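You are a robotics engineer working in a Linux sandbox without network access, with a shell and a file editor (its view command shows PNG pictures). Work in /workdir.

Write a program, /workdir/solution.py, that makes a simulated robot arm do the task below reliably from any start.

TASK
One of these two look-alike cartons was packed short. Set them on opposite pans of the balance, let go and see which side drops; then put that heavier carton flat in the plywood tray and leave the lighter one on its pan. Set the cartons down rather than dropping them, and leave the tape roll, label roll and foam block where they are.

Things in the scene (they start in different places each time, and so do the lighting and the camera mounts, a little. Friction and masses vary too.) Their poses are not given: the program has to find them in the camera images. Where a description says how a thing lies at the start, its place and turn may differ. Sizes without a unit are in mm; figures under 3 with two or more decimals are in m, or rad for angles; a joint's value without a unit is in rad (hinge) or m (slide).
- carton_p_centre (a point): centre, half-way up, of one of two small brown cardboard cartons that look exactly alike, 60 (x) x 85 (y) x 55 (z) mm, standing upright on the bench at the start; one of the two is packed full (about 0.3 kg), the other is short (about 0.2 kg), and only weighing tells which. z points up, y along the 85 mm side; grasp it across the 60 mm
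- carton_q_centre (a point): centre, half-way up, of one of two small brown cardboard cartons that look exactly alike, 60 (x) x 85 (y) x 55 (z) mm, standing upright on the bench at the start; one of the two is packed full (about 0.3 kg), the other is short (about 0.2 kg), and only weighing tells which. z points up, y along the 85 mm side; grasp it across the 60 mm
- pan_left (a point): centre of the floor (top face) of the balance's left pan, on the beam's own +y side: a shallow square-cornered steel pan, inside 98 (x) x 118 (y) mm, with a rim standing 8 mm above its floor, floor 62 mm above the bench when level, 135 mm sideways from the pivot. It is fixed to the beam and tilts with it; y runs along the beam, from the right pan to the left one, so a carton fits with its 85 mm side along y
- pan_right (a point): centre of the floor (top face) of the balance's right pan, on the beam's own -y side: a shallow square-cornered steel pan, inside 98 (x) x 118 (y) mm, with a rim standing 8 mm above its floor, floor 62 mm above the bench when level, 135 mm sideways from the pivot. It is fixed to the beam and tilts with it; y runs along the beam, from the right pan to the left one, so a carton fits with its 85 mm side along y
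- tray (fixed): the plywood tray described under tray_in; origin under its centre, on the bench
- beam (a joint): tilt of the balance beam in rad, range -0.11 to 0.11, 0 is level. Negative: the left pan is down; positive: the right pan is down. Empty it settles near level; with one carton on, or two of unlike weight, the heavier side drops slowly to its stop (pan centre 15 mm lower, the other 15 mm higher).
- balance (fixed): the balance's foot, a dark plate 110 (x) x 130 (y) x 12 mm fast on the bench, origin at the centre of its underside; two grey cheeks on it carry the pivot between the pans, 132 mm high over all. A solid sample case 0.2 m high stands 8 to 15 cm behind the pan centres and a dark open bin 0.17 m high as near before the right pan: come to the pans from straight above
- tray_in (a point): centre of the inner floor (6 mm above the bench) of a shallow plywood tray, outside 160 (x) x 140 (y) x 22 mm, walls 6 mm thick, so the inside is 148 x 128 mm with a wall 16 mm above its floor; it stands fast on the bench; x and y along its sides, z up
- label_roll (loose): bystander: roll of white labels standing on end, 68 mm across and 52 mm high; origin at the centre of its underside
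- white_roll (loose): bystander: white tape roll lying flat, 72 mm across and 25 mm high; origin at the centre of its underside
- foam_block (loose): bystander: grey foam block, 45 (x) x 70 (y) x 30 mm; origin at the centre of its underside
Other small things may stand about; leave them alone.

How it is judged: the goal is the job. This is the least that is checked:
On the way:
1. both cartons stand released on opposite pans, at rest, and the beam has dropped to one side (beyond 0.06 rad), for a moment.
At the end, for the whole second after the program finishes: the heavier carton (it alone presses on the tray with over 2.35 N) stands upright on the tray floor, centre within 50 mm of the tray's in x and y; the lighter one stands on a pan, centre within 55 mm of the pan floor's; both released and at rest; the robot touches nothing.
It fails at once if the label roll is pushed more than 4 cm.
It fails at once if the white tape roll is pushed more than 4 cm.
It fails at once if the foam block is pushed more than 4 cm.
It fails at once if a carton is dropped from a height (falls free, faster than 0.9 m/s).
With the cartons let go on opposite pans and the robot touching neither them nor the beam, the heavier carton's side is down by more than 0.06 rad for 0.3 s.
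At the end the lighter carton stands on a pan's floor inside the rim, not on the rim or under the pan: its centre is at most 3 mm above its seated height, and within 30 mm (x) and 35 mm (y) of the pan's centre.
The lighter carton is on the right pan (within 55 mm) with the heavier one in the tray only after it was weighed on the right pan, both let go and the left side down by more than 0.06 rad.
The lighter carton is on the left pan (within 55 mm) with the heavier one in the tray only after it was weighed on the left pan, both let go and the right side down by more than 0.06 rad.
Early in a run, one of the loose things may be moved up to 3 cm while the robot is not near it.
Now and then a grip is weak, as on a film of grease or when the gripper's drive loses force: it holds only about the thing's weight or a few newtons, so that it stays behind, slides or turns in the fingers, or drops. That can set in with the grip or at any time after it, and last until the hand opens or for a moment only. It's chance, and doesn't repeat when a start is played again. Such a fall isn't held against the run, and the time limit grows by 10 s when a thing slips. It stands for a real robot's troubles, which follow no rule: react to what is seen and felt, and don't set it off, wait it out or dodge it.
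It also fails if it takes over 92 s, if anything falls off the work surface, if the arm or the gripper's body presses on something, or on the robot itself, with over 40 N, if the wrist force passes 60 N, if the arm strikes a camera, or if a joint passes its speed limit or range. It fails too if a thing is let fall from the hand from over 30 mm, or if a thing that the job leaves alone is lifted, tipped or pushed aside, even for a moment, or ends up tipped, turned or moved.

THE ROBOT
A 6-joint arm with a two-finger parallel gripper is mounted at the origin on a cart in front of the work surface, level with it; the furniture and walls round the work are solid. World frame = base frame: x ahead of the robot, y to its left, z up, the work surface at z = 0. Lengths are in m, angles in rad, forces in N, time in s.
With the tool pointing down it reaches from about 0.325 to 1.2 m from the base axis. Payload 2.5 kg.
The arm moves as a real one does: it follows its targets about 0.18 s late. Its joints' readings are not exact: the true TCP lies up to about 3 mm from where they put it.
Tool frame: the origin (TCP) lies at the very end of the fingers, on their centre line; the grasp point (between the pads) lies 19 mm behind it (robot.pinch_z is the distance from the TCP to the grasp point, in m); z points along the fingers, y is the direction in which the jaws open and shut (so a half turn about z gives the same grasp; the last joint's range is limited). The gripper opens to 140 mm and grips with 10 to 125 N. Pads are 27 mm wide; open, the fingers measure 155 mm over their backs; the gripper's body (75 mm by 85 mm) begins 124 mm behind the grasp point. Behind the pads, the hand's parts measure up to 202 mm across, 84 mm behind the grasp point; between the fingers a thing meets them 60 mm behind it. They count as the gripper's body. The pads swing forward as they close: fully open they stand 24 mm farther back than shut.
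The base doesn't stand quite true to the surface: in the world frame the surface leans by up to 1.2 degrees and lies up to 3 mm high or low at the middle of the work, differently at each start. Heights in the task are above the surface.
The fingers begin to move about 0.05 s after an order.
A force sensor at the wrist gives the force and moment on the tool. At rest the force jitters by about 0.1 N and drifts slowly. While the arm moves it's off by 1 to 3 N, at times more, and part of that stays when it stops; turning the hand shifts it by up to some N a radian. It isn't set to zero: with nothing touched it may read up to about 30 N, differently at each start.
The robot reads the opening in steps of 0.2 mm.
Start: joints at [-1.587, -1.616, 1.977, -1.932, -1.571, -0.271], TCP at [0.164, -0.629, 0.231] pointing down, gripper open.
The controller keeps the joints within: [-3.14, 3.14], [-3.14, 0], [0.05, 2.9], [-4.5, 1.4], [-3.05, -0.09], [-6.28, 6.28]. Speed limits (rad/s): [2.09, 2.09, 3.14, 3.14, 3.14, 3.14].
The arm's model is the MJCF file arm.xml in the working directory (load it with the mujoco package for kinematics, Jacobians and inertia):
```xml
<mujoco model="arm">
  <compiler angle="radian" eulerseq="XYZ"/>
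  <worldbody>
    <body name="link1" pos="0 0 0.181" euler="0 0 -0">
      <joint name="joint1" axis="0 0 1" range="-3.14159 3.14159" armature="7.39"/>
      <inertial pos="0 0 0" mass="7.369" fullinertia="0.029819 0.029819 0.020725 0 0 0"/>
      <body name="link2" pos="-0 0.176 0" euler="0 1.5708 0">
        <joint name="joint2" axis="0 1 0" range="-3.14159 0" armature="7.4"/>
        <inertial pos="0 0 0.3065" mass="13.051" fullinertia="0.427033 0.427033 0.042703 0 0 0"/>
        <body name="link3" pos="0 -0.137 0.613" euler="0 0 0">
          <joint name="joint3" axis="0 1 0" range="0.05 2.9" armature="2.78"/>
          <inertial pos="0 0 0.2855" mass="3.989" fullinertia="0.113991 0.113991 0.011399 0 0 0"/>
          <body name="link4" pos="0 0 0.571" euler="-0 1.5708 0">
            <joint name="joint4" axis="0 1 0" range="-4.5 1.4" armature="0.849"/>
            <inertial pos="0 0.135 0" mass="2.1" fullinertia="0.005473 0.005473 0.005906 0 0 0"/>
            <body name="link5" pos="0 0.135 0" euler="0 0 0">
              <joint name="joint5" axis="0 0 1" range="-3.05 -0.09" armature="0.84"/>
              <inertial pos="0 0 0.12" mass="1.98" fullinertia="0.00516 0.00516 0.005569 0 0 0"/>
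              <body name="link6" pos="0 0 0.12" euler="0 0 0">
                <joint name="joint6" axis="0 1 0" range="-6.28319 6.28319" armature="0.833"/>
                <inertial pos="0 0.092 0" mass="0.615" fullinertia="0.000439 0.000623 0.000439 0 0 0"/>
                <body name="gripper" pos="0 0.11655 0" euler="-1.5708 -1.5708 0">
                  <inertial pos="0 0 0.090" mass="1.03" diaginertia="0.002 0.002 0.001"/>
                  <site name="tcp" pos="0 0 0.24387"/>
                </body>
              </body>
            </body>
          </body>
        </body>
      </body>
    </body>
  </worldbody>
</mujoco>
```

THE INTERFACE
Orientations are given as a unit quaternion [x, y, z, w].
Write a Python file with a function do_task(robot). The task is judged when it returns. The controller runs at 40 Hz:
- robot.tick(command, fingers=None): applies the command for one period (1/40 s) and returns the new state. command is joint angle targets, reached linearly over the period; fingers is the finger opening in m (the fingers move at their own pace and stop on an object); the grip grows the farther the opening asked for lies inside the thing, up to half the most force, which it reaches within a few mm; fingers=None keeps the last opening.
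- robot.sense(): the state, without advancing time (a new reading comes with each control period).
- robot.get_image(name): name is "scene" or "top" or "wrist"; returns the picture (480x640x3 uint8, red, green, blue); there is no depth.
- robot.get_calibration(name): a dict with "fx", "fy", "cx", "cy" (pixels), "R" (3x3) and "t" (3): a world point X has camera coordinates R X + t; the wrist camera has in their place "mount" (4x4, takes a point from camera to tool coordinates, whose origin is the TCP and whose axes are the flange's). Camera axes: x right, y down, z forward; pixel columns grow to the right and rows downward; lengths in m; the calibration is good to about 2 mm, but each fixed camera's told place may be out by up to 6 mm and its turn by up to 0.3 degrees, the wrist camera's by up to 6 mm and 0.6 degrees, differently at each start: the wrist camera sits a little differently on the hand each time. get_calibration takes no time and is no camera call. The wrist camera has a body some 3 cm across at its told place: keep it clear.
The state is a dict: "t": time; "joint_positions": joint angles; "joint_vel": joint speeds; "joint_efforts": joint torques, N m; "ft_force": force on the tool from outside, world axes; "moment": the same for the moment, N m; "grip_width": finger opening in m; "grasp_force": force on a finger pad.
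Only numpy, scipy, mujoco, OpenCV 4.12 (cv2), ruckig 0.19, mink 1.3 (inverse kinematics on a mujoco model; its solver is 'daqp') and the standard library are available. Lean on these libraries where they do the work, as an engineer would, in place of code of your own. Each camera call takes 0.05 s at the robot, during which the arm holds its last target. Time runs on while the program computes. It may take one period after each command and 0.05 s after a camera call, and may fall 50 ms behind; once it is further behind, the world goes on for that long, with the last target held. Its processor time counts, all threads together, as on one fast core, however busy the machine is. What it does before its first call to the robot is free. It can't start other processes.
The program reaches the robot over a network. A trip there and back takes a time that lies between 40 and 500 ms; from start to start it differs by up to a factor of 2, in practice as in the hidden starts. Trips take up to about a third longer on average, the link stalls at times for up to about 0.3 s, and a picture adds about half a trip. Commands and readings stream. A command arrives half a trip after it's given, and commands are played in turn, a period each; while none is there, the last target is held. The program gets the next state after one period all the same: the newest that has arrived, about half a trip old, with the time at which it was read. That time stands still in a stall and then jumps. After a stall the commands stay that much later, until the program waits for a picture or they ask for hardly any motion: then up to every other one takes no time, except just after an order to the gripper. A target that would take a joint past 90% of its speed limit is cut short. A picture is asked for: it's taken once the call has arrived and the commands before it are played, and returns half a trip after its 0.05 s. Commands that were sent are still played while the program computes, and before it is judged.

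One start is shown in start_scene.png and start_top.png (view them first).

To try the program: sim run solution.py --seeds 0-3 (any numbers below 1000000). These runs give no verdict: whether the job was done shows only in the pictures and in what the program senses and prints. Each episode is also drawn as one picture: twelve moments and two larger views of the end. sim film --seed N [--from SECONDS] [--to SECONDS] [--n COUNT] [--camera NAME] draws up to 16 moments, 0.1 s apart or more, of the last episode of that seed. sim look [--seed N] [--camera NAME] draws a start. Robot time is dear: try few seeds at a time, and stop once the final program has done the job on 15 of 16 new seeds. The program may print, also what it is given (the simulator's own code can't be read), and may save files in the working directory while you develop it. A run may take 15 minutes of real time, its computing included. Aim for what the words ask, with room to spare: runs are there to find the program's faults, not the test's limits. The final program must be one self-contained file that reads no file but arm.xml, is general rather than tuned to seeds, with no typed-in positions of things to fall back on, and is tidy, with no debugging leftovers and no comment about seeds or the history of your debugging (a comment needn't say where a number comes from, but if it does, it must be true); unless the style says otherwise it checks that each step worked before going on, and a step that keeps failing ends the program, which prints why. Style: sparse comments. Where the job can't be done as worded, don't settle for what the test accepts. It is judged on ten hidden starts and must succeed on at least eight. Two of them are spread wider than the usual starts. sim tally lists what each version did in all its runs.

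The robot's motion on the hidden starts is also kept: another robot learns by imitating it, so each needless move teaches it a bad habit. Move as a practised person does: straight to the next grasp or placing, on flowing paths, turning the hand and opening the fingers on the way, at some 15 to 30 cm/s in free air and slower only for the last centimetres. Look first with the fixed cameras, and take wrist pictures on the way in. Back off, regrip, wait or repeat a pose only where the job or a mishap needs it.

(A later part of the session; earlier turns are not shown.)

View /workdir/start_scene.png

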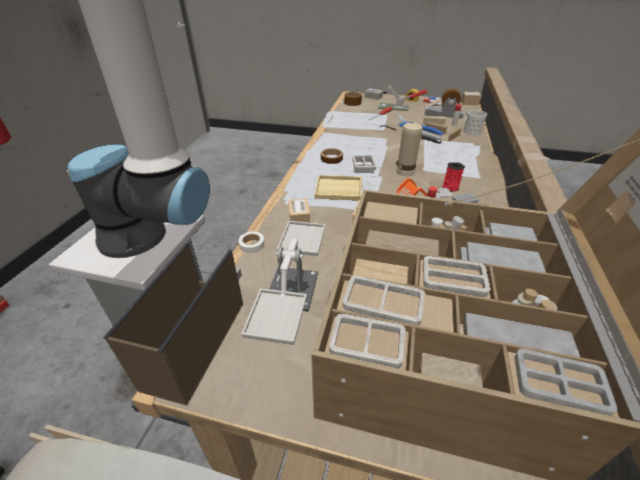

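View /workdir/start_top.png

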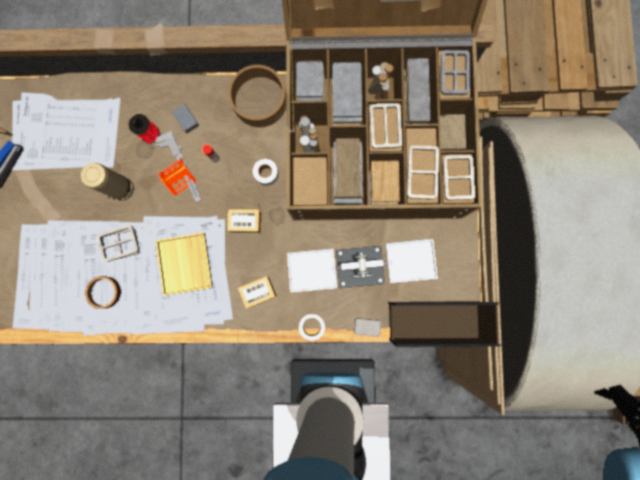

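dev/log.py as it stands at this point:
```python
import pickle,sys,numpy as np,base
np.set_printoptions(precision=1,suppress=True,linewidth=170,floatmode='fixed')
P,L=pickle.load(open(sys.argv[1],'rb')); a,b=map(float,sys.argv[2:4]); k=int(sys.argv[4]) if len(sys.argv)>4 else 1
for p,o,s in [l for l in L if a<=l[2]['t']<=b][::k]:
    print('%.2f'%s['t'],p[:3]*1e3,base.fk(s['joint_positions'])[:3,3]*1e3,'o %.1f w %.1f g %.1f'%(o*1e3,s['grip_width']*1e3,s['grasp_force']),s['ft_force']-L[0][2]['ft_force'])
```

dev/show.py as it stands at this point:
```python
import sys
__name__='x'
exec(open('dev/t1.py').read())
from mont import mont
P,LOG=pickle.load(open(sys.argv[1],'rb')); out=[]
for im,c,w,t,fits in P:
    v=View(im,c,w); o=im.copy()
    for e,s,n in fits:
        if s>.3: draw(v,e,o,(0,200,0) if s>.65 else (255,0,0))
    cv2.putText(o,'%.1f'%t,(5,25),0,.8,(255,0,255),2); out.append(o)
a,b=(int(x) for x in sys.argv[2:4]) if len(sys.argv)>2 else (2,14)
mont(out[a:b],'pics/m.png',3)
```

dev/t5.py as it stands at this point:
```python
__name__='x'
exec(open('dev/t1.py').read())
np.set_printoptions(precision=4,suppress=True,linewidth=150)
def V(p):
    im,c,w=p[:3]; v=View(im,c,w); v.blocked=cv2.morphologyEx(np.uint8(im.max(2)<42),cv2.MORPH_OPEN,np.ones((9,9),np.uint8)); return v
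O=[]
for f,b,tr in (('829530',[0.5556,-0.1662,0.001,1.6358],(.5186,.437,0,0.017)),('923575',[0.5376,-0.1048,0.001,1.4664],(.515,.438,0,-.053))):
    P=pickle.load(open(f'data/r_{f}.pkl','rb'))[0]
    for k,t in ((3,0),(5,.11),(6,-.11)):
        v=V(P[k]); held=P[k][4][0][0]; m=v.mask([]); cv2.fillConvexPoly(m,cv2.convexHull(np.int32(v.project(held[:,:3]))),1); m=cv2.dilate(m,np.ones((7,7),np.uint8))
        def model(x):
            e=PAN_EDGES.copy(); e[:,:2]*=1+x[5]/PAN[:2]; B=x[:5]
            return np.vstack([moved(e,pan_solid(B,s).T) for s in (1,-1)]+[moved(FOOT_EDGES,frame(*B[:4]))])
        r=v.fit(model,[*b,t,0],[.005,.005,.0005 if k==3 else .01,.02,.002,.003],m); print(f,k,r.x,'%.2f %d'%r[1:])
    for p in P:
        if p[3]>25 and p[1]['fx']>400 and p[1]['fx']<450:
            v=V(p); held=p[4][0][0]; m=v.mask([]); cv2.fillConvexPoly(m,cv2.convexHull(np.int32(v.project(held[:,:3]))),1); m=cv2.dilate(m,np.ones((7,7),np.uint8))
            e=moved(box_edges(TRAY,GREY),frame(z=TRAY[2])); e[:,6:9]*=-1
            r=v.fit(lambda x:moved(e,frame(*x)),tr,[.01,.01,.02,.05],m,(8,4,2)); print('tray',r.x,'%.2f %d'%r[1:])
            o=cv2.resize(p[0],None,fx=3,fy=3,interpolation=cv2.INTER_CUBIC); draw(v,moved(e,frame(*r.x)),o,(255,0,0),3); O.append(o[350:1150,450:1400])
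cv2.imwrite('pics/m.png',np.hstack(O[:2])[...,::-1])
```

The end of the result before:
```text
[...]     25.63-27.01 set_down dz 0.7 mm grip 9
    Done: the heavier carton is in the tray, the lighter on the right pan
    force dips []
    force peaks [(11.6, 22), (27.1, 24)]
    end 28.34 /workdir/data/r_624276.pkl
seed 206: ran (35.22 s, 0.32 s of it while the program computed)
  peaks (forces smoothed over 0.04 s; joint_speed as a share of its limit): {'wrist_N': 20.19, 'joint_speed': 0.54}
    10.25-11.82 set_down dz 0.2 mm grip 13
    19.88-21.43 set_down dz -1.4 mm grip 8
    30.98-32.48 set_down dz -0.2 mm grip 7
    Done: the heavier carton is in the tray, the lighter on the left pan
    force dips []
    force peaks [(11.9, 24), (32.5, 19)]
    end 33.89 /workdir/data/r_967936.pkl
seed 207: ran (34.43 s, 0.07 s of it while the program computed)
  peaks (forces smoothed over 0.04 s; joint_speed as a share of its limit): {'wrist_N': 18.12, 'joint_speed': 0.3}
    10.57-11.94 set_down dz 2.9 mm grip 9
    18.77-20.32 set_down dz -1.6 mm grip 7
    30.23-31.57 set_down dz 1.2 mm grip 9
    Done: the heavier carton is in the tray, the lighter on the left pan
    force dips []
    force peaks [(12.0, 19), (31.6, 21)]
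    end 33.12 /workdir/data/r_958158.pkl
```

```bash
cd /workdir; python dev/log.py data/r_318641.pkl 30.7 31.15; echo; python dev/log.py data/r_336276.pkl 15.85 18.2 3; echo;  python dev/log.py data/r_336276.pkl 28.9 29.6 2; sed -n '/^seed 203: ran/,/^seed 204/p' o.txt; python dev/show.py data/r_318641.pkl 2 8
```

View /workdir/pics/m.png

```text
30.71 [531.1 404.2  26.5] [530.9 404.1  29.9] o 59.8 w 59.7 g 10.9 [-0.0 -0.0 -3.2]
30.73 [531.1 404.2  26.1] [530.9 404.1  29.5] o 59.8 w 59.7 g 10.9 [-0.3 -0.2 -3.2]
30.76 [531.1 404.2  25.7] [530.9 404.1  29.1] o 59.8 w 59.7 g 10.9 [-0.2  0.1 -3.3]
30.78 [531.1 404.2  25.3] [530.9 404.1  28.7] o 59.8 w 59.7 g 10.9 [-0.4  0.3 -3.5]
30.81 [531.1 404.2  24.9] [530.9 404.1  28.3] o 59.8 w 59.7 g 10.9 [-0.2  0.2 -3.4]
30.83 [531.1 404.2  24.5] [530.9 404.1  27.8] o 59.8 w 59.7 g 10.9 [-0.4  0.3 -3.3]
30.86 [531.1 404.2  24.1] [530.9 404.1  27.4] o 59.8 w 59.7 g 10.9 [-0.2  0.4 -3.6]
30.88 [531.1 404.2  23.7] [530.9 404.1  27.0] o 59.8 w 59.7 g 10.9 [-0.2  0.5 -3.2]
30.91 [531.1 404.2  23.3] [530.9 404.1  26.6] o 59.8 w 59.9 g 13.0 [-4.3 -2.8  8.6]
30.93 [531.1 404.2  27.6] [531.0 404.1  26.4] o 59.8 w 59.9 g 15.2 [-13.6  -6.7  24.2]
30.96 [531.1 404.2  27.6] [531.0 404.1  26.3] o 80.0 w 59.9 g 16.7 [-16.2  -7.0  28.5]
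30.98 [531.1 404.2  27.6] [531.0 404.2  26.1] o 80.0 w 59.9 g 18.6 [-20.9 -10.1  38.1]
31.01 [531.1 404.2  27.6] [530.9 404.2  26.1] o 80.0 w 59.9 g 17.7 [-18.9  -9.4  32.2]
31.03 [531.1 404.2  27.6] [530.9 404.2  26.2] o 80.0 w 60.8 g 0.2 [2.2 1.1 1.3]
31.06 [531.1 404.2  27.6] [531.0 404.2  26.2] o 80.0 w 65.9 g 0.0 [ 0.0 -0.1 -0.6]
31.08 [531.1 404.2  27.6] [531.0 404.2  26.3] o 80.0 w 71.9 g 0.0 [-0.1 -0.0 -0.6]
31.11 [531.1 404.2  27.6] [531.1 404.2  26.5] o 80.0 w 77.9 g 0.0 [-0.2  0.2 -0.3]
31.13 [531.1 404.2  27.7] [531.1 404.2  26.6] o 80.0 w 79.5 g 0.0 [-0.1  0.3 -0.3]

15.85 [381.9 202.8  22.2] [381.7 202.8  20.2] o 48.0 w 57.9 g 62.9 [-0.6  0.3 -1.8]
15.93 [381.9 202.8  25.3] [381.7 202.8  20.9] o 48.0 w 57.9 g 63.0 [-1.4  0.4 -2.4]
16.00 [381.9 202.8  33.1] [381.6 202.8  21.8] o 48.0 w 59.1 g 29.5 [-0.5  0.2 -2.3]
16.07 [381.9 202.8  45.5] [381.5 202.7  24.2] o 48.0 w 59.3 g 22.8 [-0.3  0.9 -3.4]
16.15 [381.9 202.8  56.2] [381.5 202.7  29.5] o 48.0 w 59.3 g 22.5 [-0.4  0.4 -3.3]
16.23 [381.9 202.8  60.5] [381.7 202.8  37.8] o 48.0 w 59.3 g 22.5 [-0.3  0.6 -2.6]
16.30 [381.9 202.8  60.5] [382.0 202.8  46.5] o 48.0 w 59.3 g 22.5 [-0.6  0.9 -1.0]
16.38 [381.9 202.8  60.5] [382.2 202.8  52.9] o 48.0 w 59.3 g 22.5 [-0.7  0.3 -1.1]
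16.45 [381.9 202.8  60.5] [382.1 202.8  56.6] o 48.0 w 59.3 g 22.5 [-0.5  0.7 -1.3]
16.52 [381.9 202.8  59.5] [381.9 202.8  58.5] o 48.0 w 59.3 g 22.5 [-0.5  0.6 -1.8]
16.60 [381.9 202.8  55.7] [381.9 202.8  59.3] o 48.0 w 59.3 g 22.5 [-0.5  0.7 -1.8]
16.68 [381.9 202.8  49.8] [381.9 202.8  58.9] o 48.0 w 59.3 g 22.5 [-0.5  0.8 -1.7]
16.68 [381.9 202.8  43.3] [381.9 202.8  58.8] o 48.0 w 59.3 g 22.5 [-0.7  0.7 -1.6]
16.68 [381.9 202.8  38.9] [381.9 202.8  58.8] o 48.0 w 59.3 g 22.5 [-0.7  0.7 -1.6]
16.90 [381.9 202.8  35.2] [381.6 202.8  51.9] o 48.0 w 59.3 g 22.5 [-0.1  0.3 -2.2]
16.98 [381.9 202.8  31.4] [381.7 202.8  50.7] o 48.0 w 59.3 g 22.5 [-0.2  0.3 -1.6]
17.05 [381.9 202.8  27.7] [381.8 202.8  48.4] o 48.0 w 59.3 g 22.5 [-0.1  0.6 -1.8]
17.12 [381.9 202.8  24.5] [381.8 202.8  44.9] o 48.0 w 59.3 g 22.5 [-0.4  0.7 -2.2]
17.20 [381.9 202.8  22.8] [381.8 202.8  41.1] o 48.0 w 59.3 g 22.5 [-0.1  0.8 -1.8]
17.27 [381.9 202.8  21.5] [381.8 202.8  37.3] o 59.8 w 59.3 g 22.5 [-0.4  0.4 -1.9]
17.35 [381.9 202.8  20.4] [381.8 202.8  33.5] o 59.8 w 59.3 g 22.5 [-0.4  0.1 -2.4]
17.43 [381.9 202.8  19.2] [381.7 202.8  29.9] o 59.8 w 59.3 g 22.5 [-0.6  0.3 -2.9]
17.50 [381.9 202.8  18.0] [381.7 202.8  26.8] o 59.8 w 59.3 g 22.5 [-0.5  0.6 -3.0]
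17.57 [381.9 202.8  16.8] [381.7 202.8  24.5] o 59.8 w 59.7 g 8.7 [-0.8  0.6 -2.5]
17.65 [381.9 202.8  15.6] [381.7 202.8  22.7] o 59.8 w 59.7 g 6.0 [-0.6  0.8 -2.7]
17.73 [381.9 202.8  14.4] [381.7 202.8  21.2] o 59.8 w 59.7 g 6.0 [-0.1  0.6 -2.1]
17.80 [381.9 202.8  13.2] [381.7 202.8  19.9] o 59.8 w 59.7 g 6.0 [-0.1  0.1 -2.2]
17.88 [381.9 202.8  20.5] [382.0 202.8  18.9] o 80.0 w 59.9 g 10.0 [-6.7  0.5 15.0]
17.95 [381.9 202.8  20.5] [382.4 202.9  18.0] o 80.0 w 59.9 g 11.9 [-9.9  1.0 23.2]
18.02 [381.9 202.8  20.5] [382.5 203.0  16.9] o 80.0 w 59.9 g 12.3 [-10.6   1.8  24.0]
18.10 [381.9 202.8  20.5] [382.6 203.0  15.8] o 80.0 w 59.9 g 12.6 [-9.2  2.6 24.2]
18.18 [381.9 202.8  20.5] [382.1 202.9  16.4] o 80.0 w 65.7 g 0.0 [-0.8  0.8 -0.2]

28.92 [382.4 202.5  20.5] [382.3 202.5  18.6] o 48.0 w 58.1 g 63.7 [-0.6  0.4 -2.2]
28.97 [382.4 202.5  21.5] [382.3 202.5  19.1] o 48.0 w 58.1 g 63.1 [-0.3  0.3 -2.1]
29.02 [382.4 202.5  23.9] [382.3 202.5  19.6] o 48.0 w 58.1 g 63.3 [ 0.4  0.3 -2.1]
29.07 [382.4 202.5  28.6] [382.3 202.5  20.1] o 48.0 w 58.1 g 63.3 [-0.3  0.5 -2.5]
29.12 [382.4 202.5  35.5] [382.2 202.5  21.0] o 48.0 w 58.5 g 49.5 [-0.8  0.2 -2.2]
29.17 [382.4 202.5  44.7] [382.1 202.5  22.9] o 48.0 w 58.9 g 37.4 [-0.6  0.5 -2.6]
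29.22 [382.4 202.5  56.0] [382.0 202.5  26.1] o 48.0 w 58.9 g 35.7 [-0.7  1.2 -2.8]
29.27 [382.4 202.5  69.0] [382.0 202.5  30.9] o 48.0 w 58.9 g 35.4 [-0.7  1.1 -3.4]
29.32 [382.5 202.4  82.8] [382.1 202.5  37.5] o 48.0 w 58.9 g 35.4 [-0.6  0.9 -3.5]
29.37 [383.1 201.7  96.8] [382.3 202.5  45.9] o 48.0 w 58.9 g 35.4 [-0.4  0.3 -2.6]
29.42 [384.7 199.8 110.3] [382.6 202.4  56.0] o 48.0 w 58.9 g 35.4 [-0.6  1.0 -3.2]
29.47 [387.6 196.1 122.5] [383.1 202.3  67.4] o 48.0 w 58.9 g 35.4 [-1.1  1.3 -2.8]
29.52 [392.0 190.8 132.8] [383.9 201.7  79.6] o 48.0 w 58.9 g 35.4 [-0.7  1.6 -2.3]
29.57 [397.7 183.7 140.8] [385.2 200.3  92.0] o 48.0 w 58.9 g 35.4 [-1.6  1.0 -2.4]
seed 203: ran (47.09 s, 0.53 s of it while the program computed)
  peaks (forces smoothed over 0.04 s; joint_speed as a share of its limit): {'wrist_N': 27.55, 'joint_speed': 0.34}
  printed:
    0.21-4.07 travel [ 0.573   0.116   0.1188 -1.5708  0.    ]
    4.36-4.36 sight_balance [ 0.5572 -0.168  -0.0003  1.4575 -0.0002] (0.97 33)
    4.36-4.36 sight True [ 0.5607  0.1186  0.0265 -1.6353  0.0002] (0.90 77)
    5.66-6.11 grip True 0.0587 39
    6.11-8.91 travel [ 0.5419 -0.3021  0.1325 -1.6841  0.    ]
    9.23-9.23 sight_load [ 0.0002 -0.0003  0.0078 -0.0028  0.008 ] (0.86 74)
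    9.23-9.23 sight_balance [ 0.5577 -0.1692  0.0039  1.4594 -0.0007] (0.66 34)
    9.23-10.73 set_down dz 0.3 mm grip 11
    10.91-13.76 travel [ 0.377   0.21    0.1188 -1.8326  0.    ]
    14.07-14.07 sight True [ 0.3819  0.2028  0.0256 -1.7692  0.0001] (0.90 78)
    14.07-14.07 sight True [0.3715 0.0725 0.0115 0.     0.    ] (0.62 53)
    15.32-15.78 grip True 0.0587 38
    16.23 travel raised Mishap('the carton slips in the fingers')
    Mishap: the carton slips in the fingers
    16.43-17.85 set_down dz 2.5 mm grip 8
    18.23-19.25 travel [ 0.3819  0.2028  0.175  -1.7692  0.    ]
    19.25-19.73 find True [0.3818 0.2022 0.0271 1.3713 0.    ] up 1.000
    19.73-20.52 travel [ 0.3818  0.2022  0.1184 -1.7703  0.    ]
    20.82-20.82 sight True [ 0.3819  0.2022  0.0261  1.3706 -0.0003] (0.88 76)
    20.82-20.82 sight True [0.3719 0.0721 0.0111 0.     0.0001] (0.56 49)
    22.14-22.59 grip True 0.0587 38
    23.07 travel raised Mishap('the carton slips in the fingers')
    Mishap: the carton slips in the fingers
    23.29-24.58 set_down dz 2.5 mm grip 7
    24.77-25.79 travel [ 0.3819  0.2022  0.175  -1.771   0.    ]
    25.79-26.08 find True [0.3823 0.2023 0.0257 1.3699 0.    ] up 1.000
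    26.08-26.88 travel [ 0.3823  0.2023  0.117  -1.7717  0.    ]
    27.17-27.17 sight True [0.3824 0.2025 0.0243 1.3706 0.0003] (0.90 78)
    27.17-27.17 sight True [0.3718 0.0721 0.011  0.     0.0001] (0.59 51)
    28.42-28.87 grip True 0.0587 39
    28.87-30.82 travel [ 0.573  -0.0324  0.1521 -1.6822 -0.11  ]
    31.13-31.13 sight_load [-0.0002 -0.0002  0.0065 -3.1402 -0.0049] (0.84 73)
    31.13-31.13 sight_balance [ 0.558  -0.1684  0.0033  1.4581  0.11  ] (0.67 40)
    31.13-32.76 set_down dz -2.5 mm grip 6
    32.96-33.81 travel [ 0.5734 -0.0323  0.1758 -1.6849  0.    ]
    33.81-34.04 read_beam 0.078 [ 0.5732 -0.0339  0.104   1.4556  0.0781] [0.4  0.38 0.79 0.83 0.88]
       fixed check 0.83 [ 0.551  -0.3079] [ 0.543  -0.3009]
    34.31-34.42 read_beam 0.115 [ 0.5733 -0.0331  0.1061  1.4578  0.1156] [0.46 0.43 0.64 0.82 0.86]
    34.58-34.68 read_beam 0.118 [ 0.5733 -0.033   0.1065  1.4581  0.1183] [0.47 0.43 0.72 0.78 0.86]
    34.68-36.24 travel [ 0.5419 -0.3102  0.1697 -1.6822 -0.118 ]
    36.53-36.53 sight True [ 0.5439 -0.2993  0.0773 -1.6761 -0.1684] (0.81 70)
    37.83-38.28 grip True 0.0587 39
    38.28-42.41 travel [ 0.5049  0.4572  0.0768 -1.8151  0.    ]
    42.88-42.88 sight_load [ 0.0006 -0.0001  0.0075 -0.002   0.0675] (0.85 73)
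    42.88-44.38 set_down dz -0.1 mm grip 12
    44.55-45.33 travel [ 0.5099  0.4503  0.1008 -1.8094  0.    ]
    45.61-45.61 sight True [ 0.5098  0.4498  0.0318 -1.813   0.0002] (0.86 74)
       fixed check 0.74 [ 0.5777 -0.0366] [ 0.5727 -0.0386]
    Done: the heavier carton is in the tray, the lighter on the left pan
    force dips [(15.97, 46), (22.82, 36), (29.12, 49)]
    force peaks [(10.8, 21), (18.1, 29), (24.6, 25), (44.5, 26)]
    end 45.73 /workdir/data/r_336276.pkl
seed 204: ran (34.26 s, 0.17 s of it while the program computed)
```

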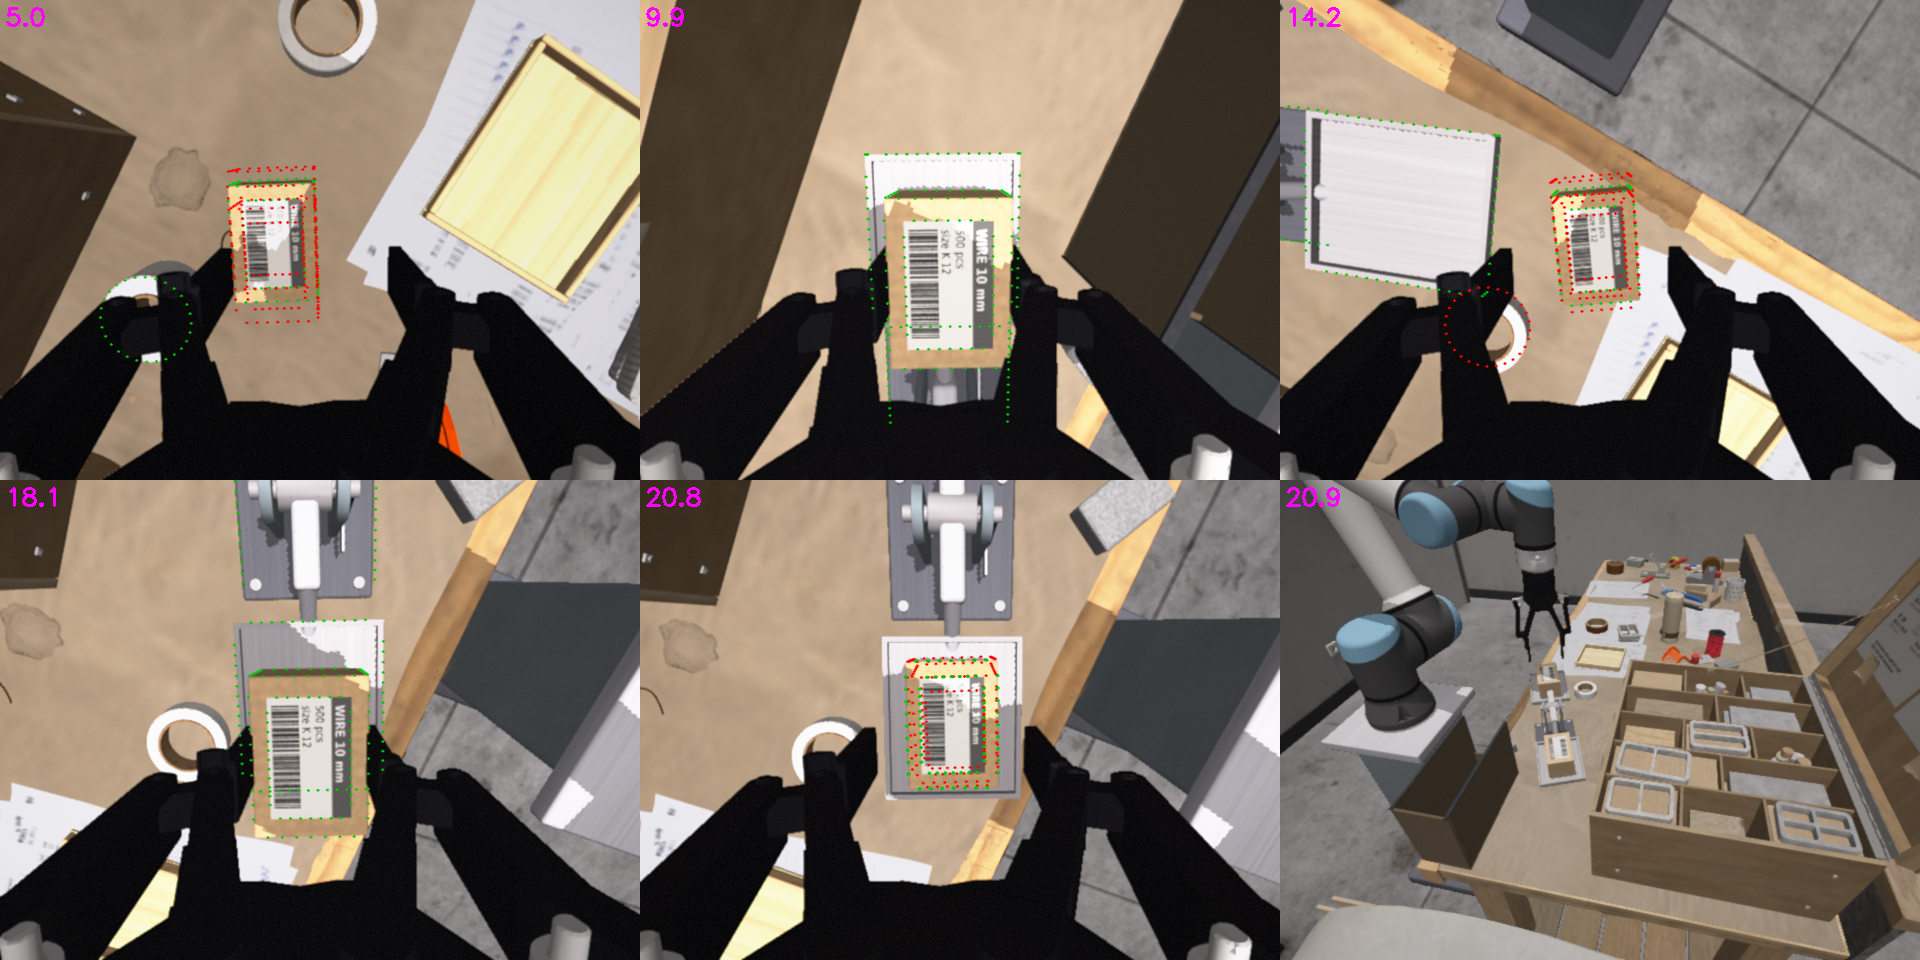

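```bash
cd /workdir; cat > dev/t7.py <<'E'
__name__='x'
exec(open('dev/t1.py').read())
O=[]
for f,k,T in (('343578',5,frame(0.4965,0.1661,0.0229,2.3526)),('329196',5,frame(0.4979,0.0987,0.026,0.0981)),('024419',5,frame(0.6003,0.1957,0.0237,2.93))):
    im,c,w=pickle.load(open(f'data/r_{f}.pkl','rb'))[0][k][:3]; v=View(im,c,w)
    s=np.sign((inv(T)@np.r_[v.eye,1])[1])
    a,b=np.meshgrid(span(.05,.0002),-span(.04,.0002))
    uv=v.project(apply(T,np.c_[-s*a.ravel(),s*.03+0*a.ravel(),b.ravel()])).reshape(*a.shape,2).astype('f')
    O.append(cv2.remap(im,uv,None,cv2.INTER_CUBIC))
cv2.imwrite('pics/m.png',np.hstack(O)[...,::-1])
E
python dev/t7.py
```

View /workdir/pics/m.png

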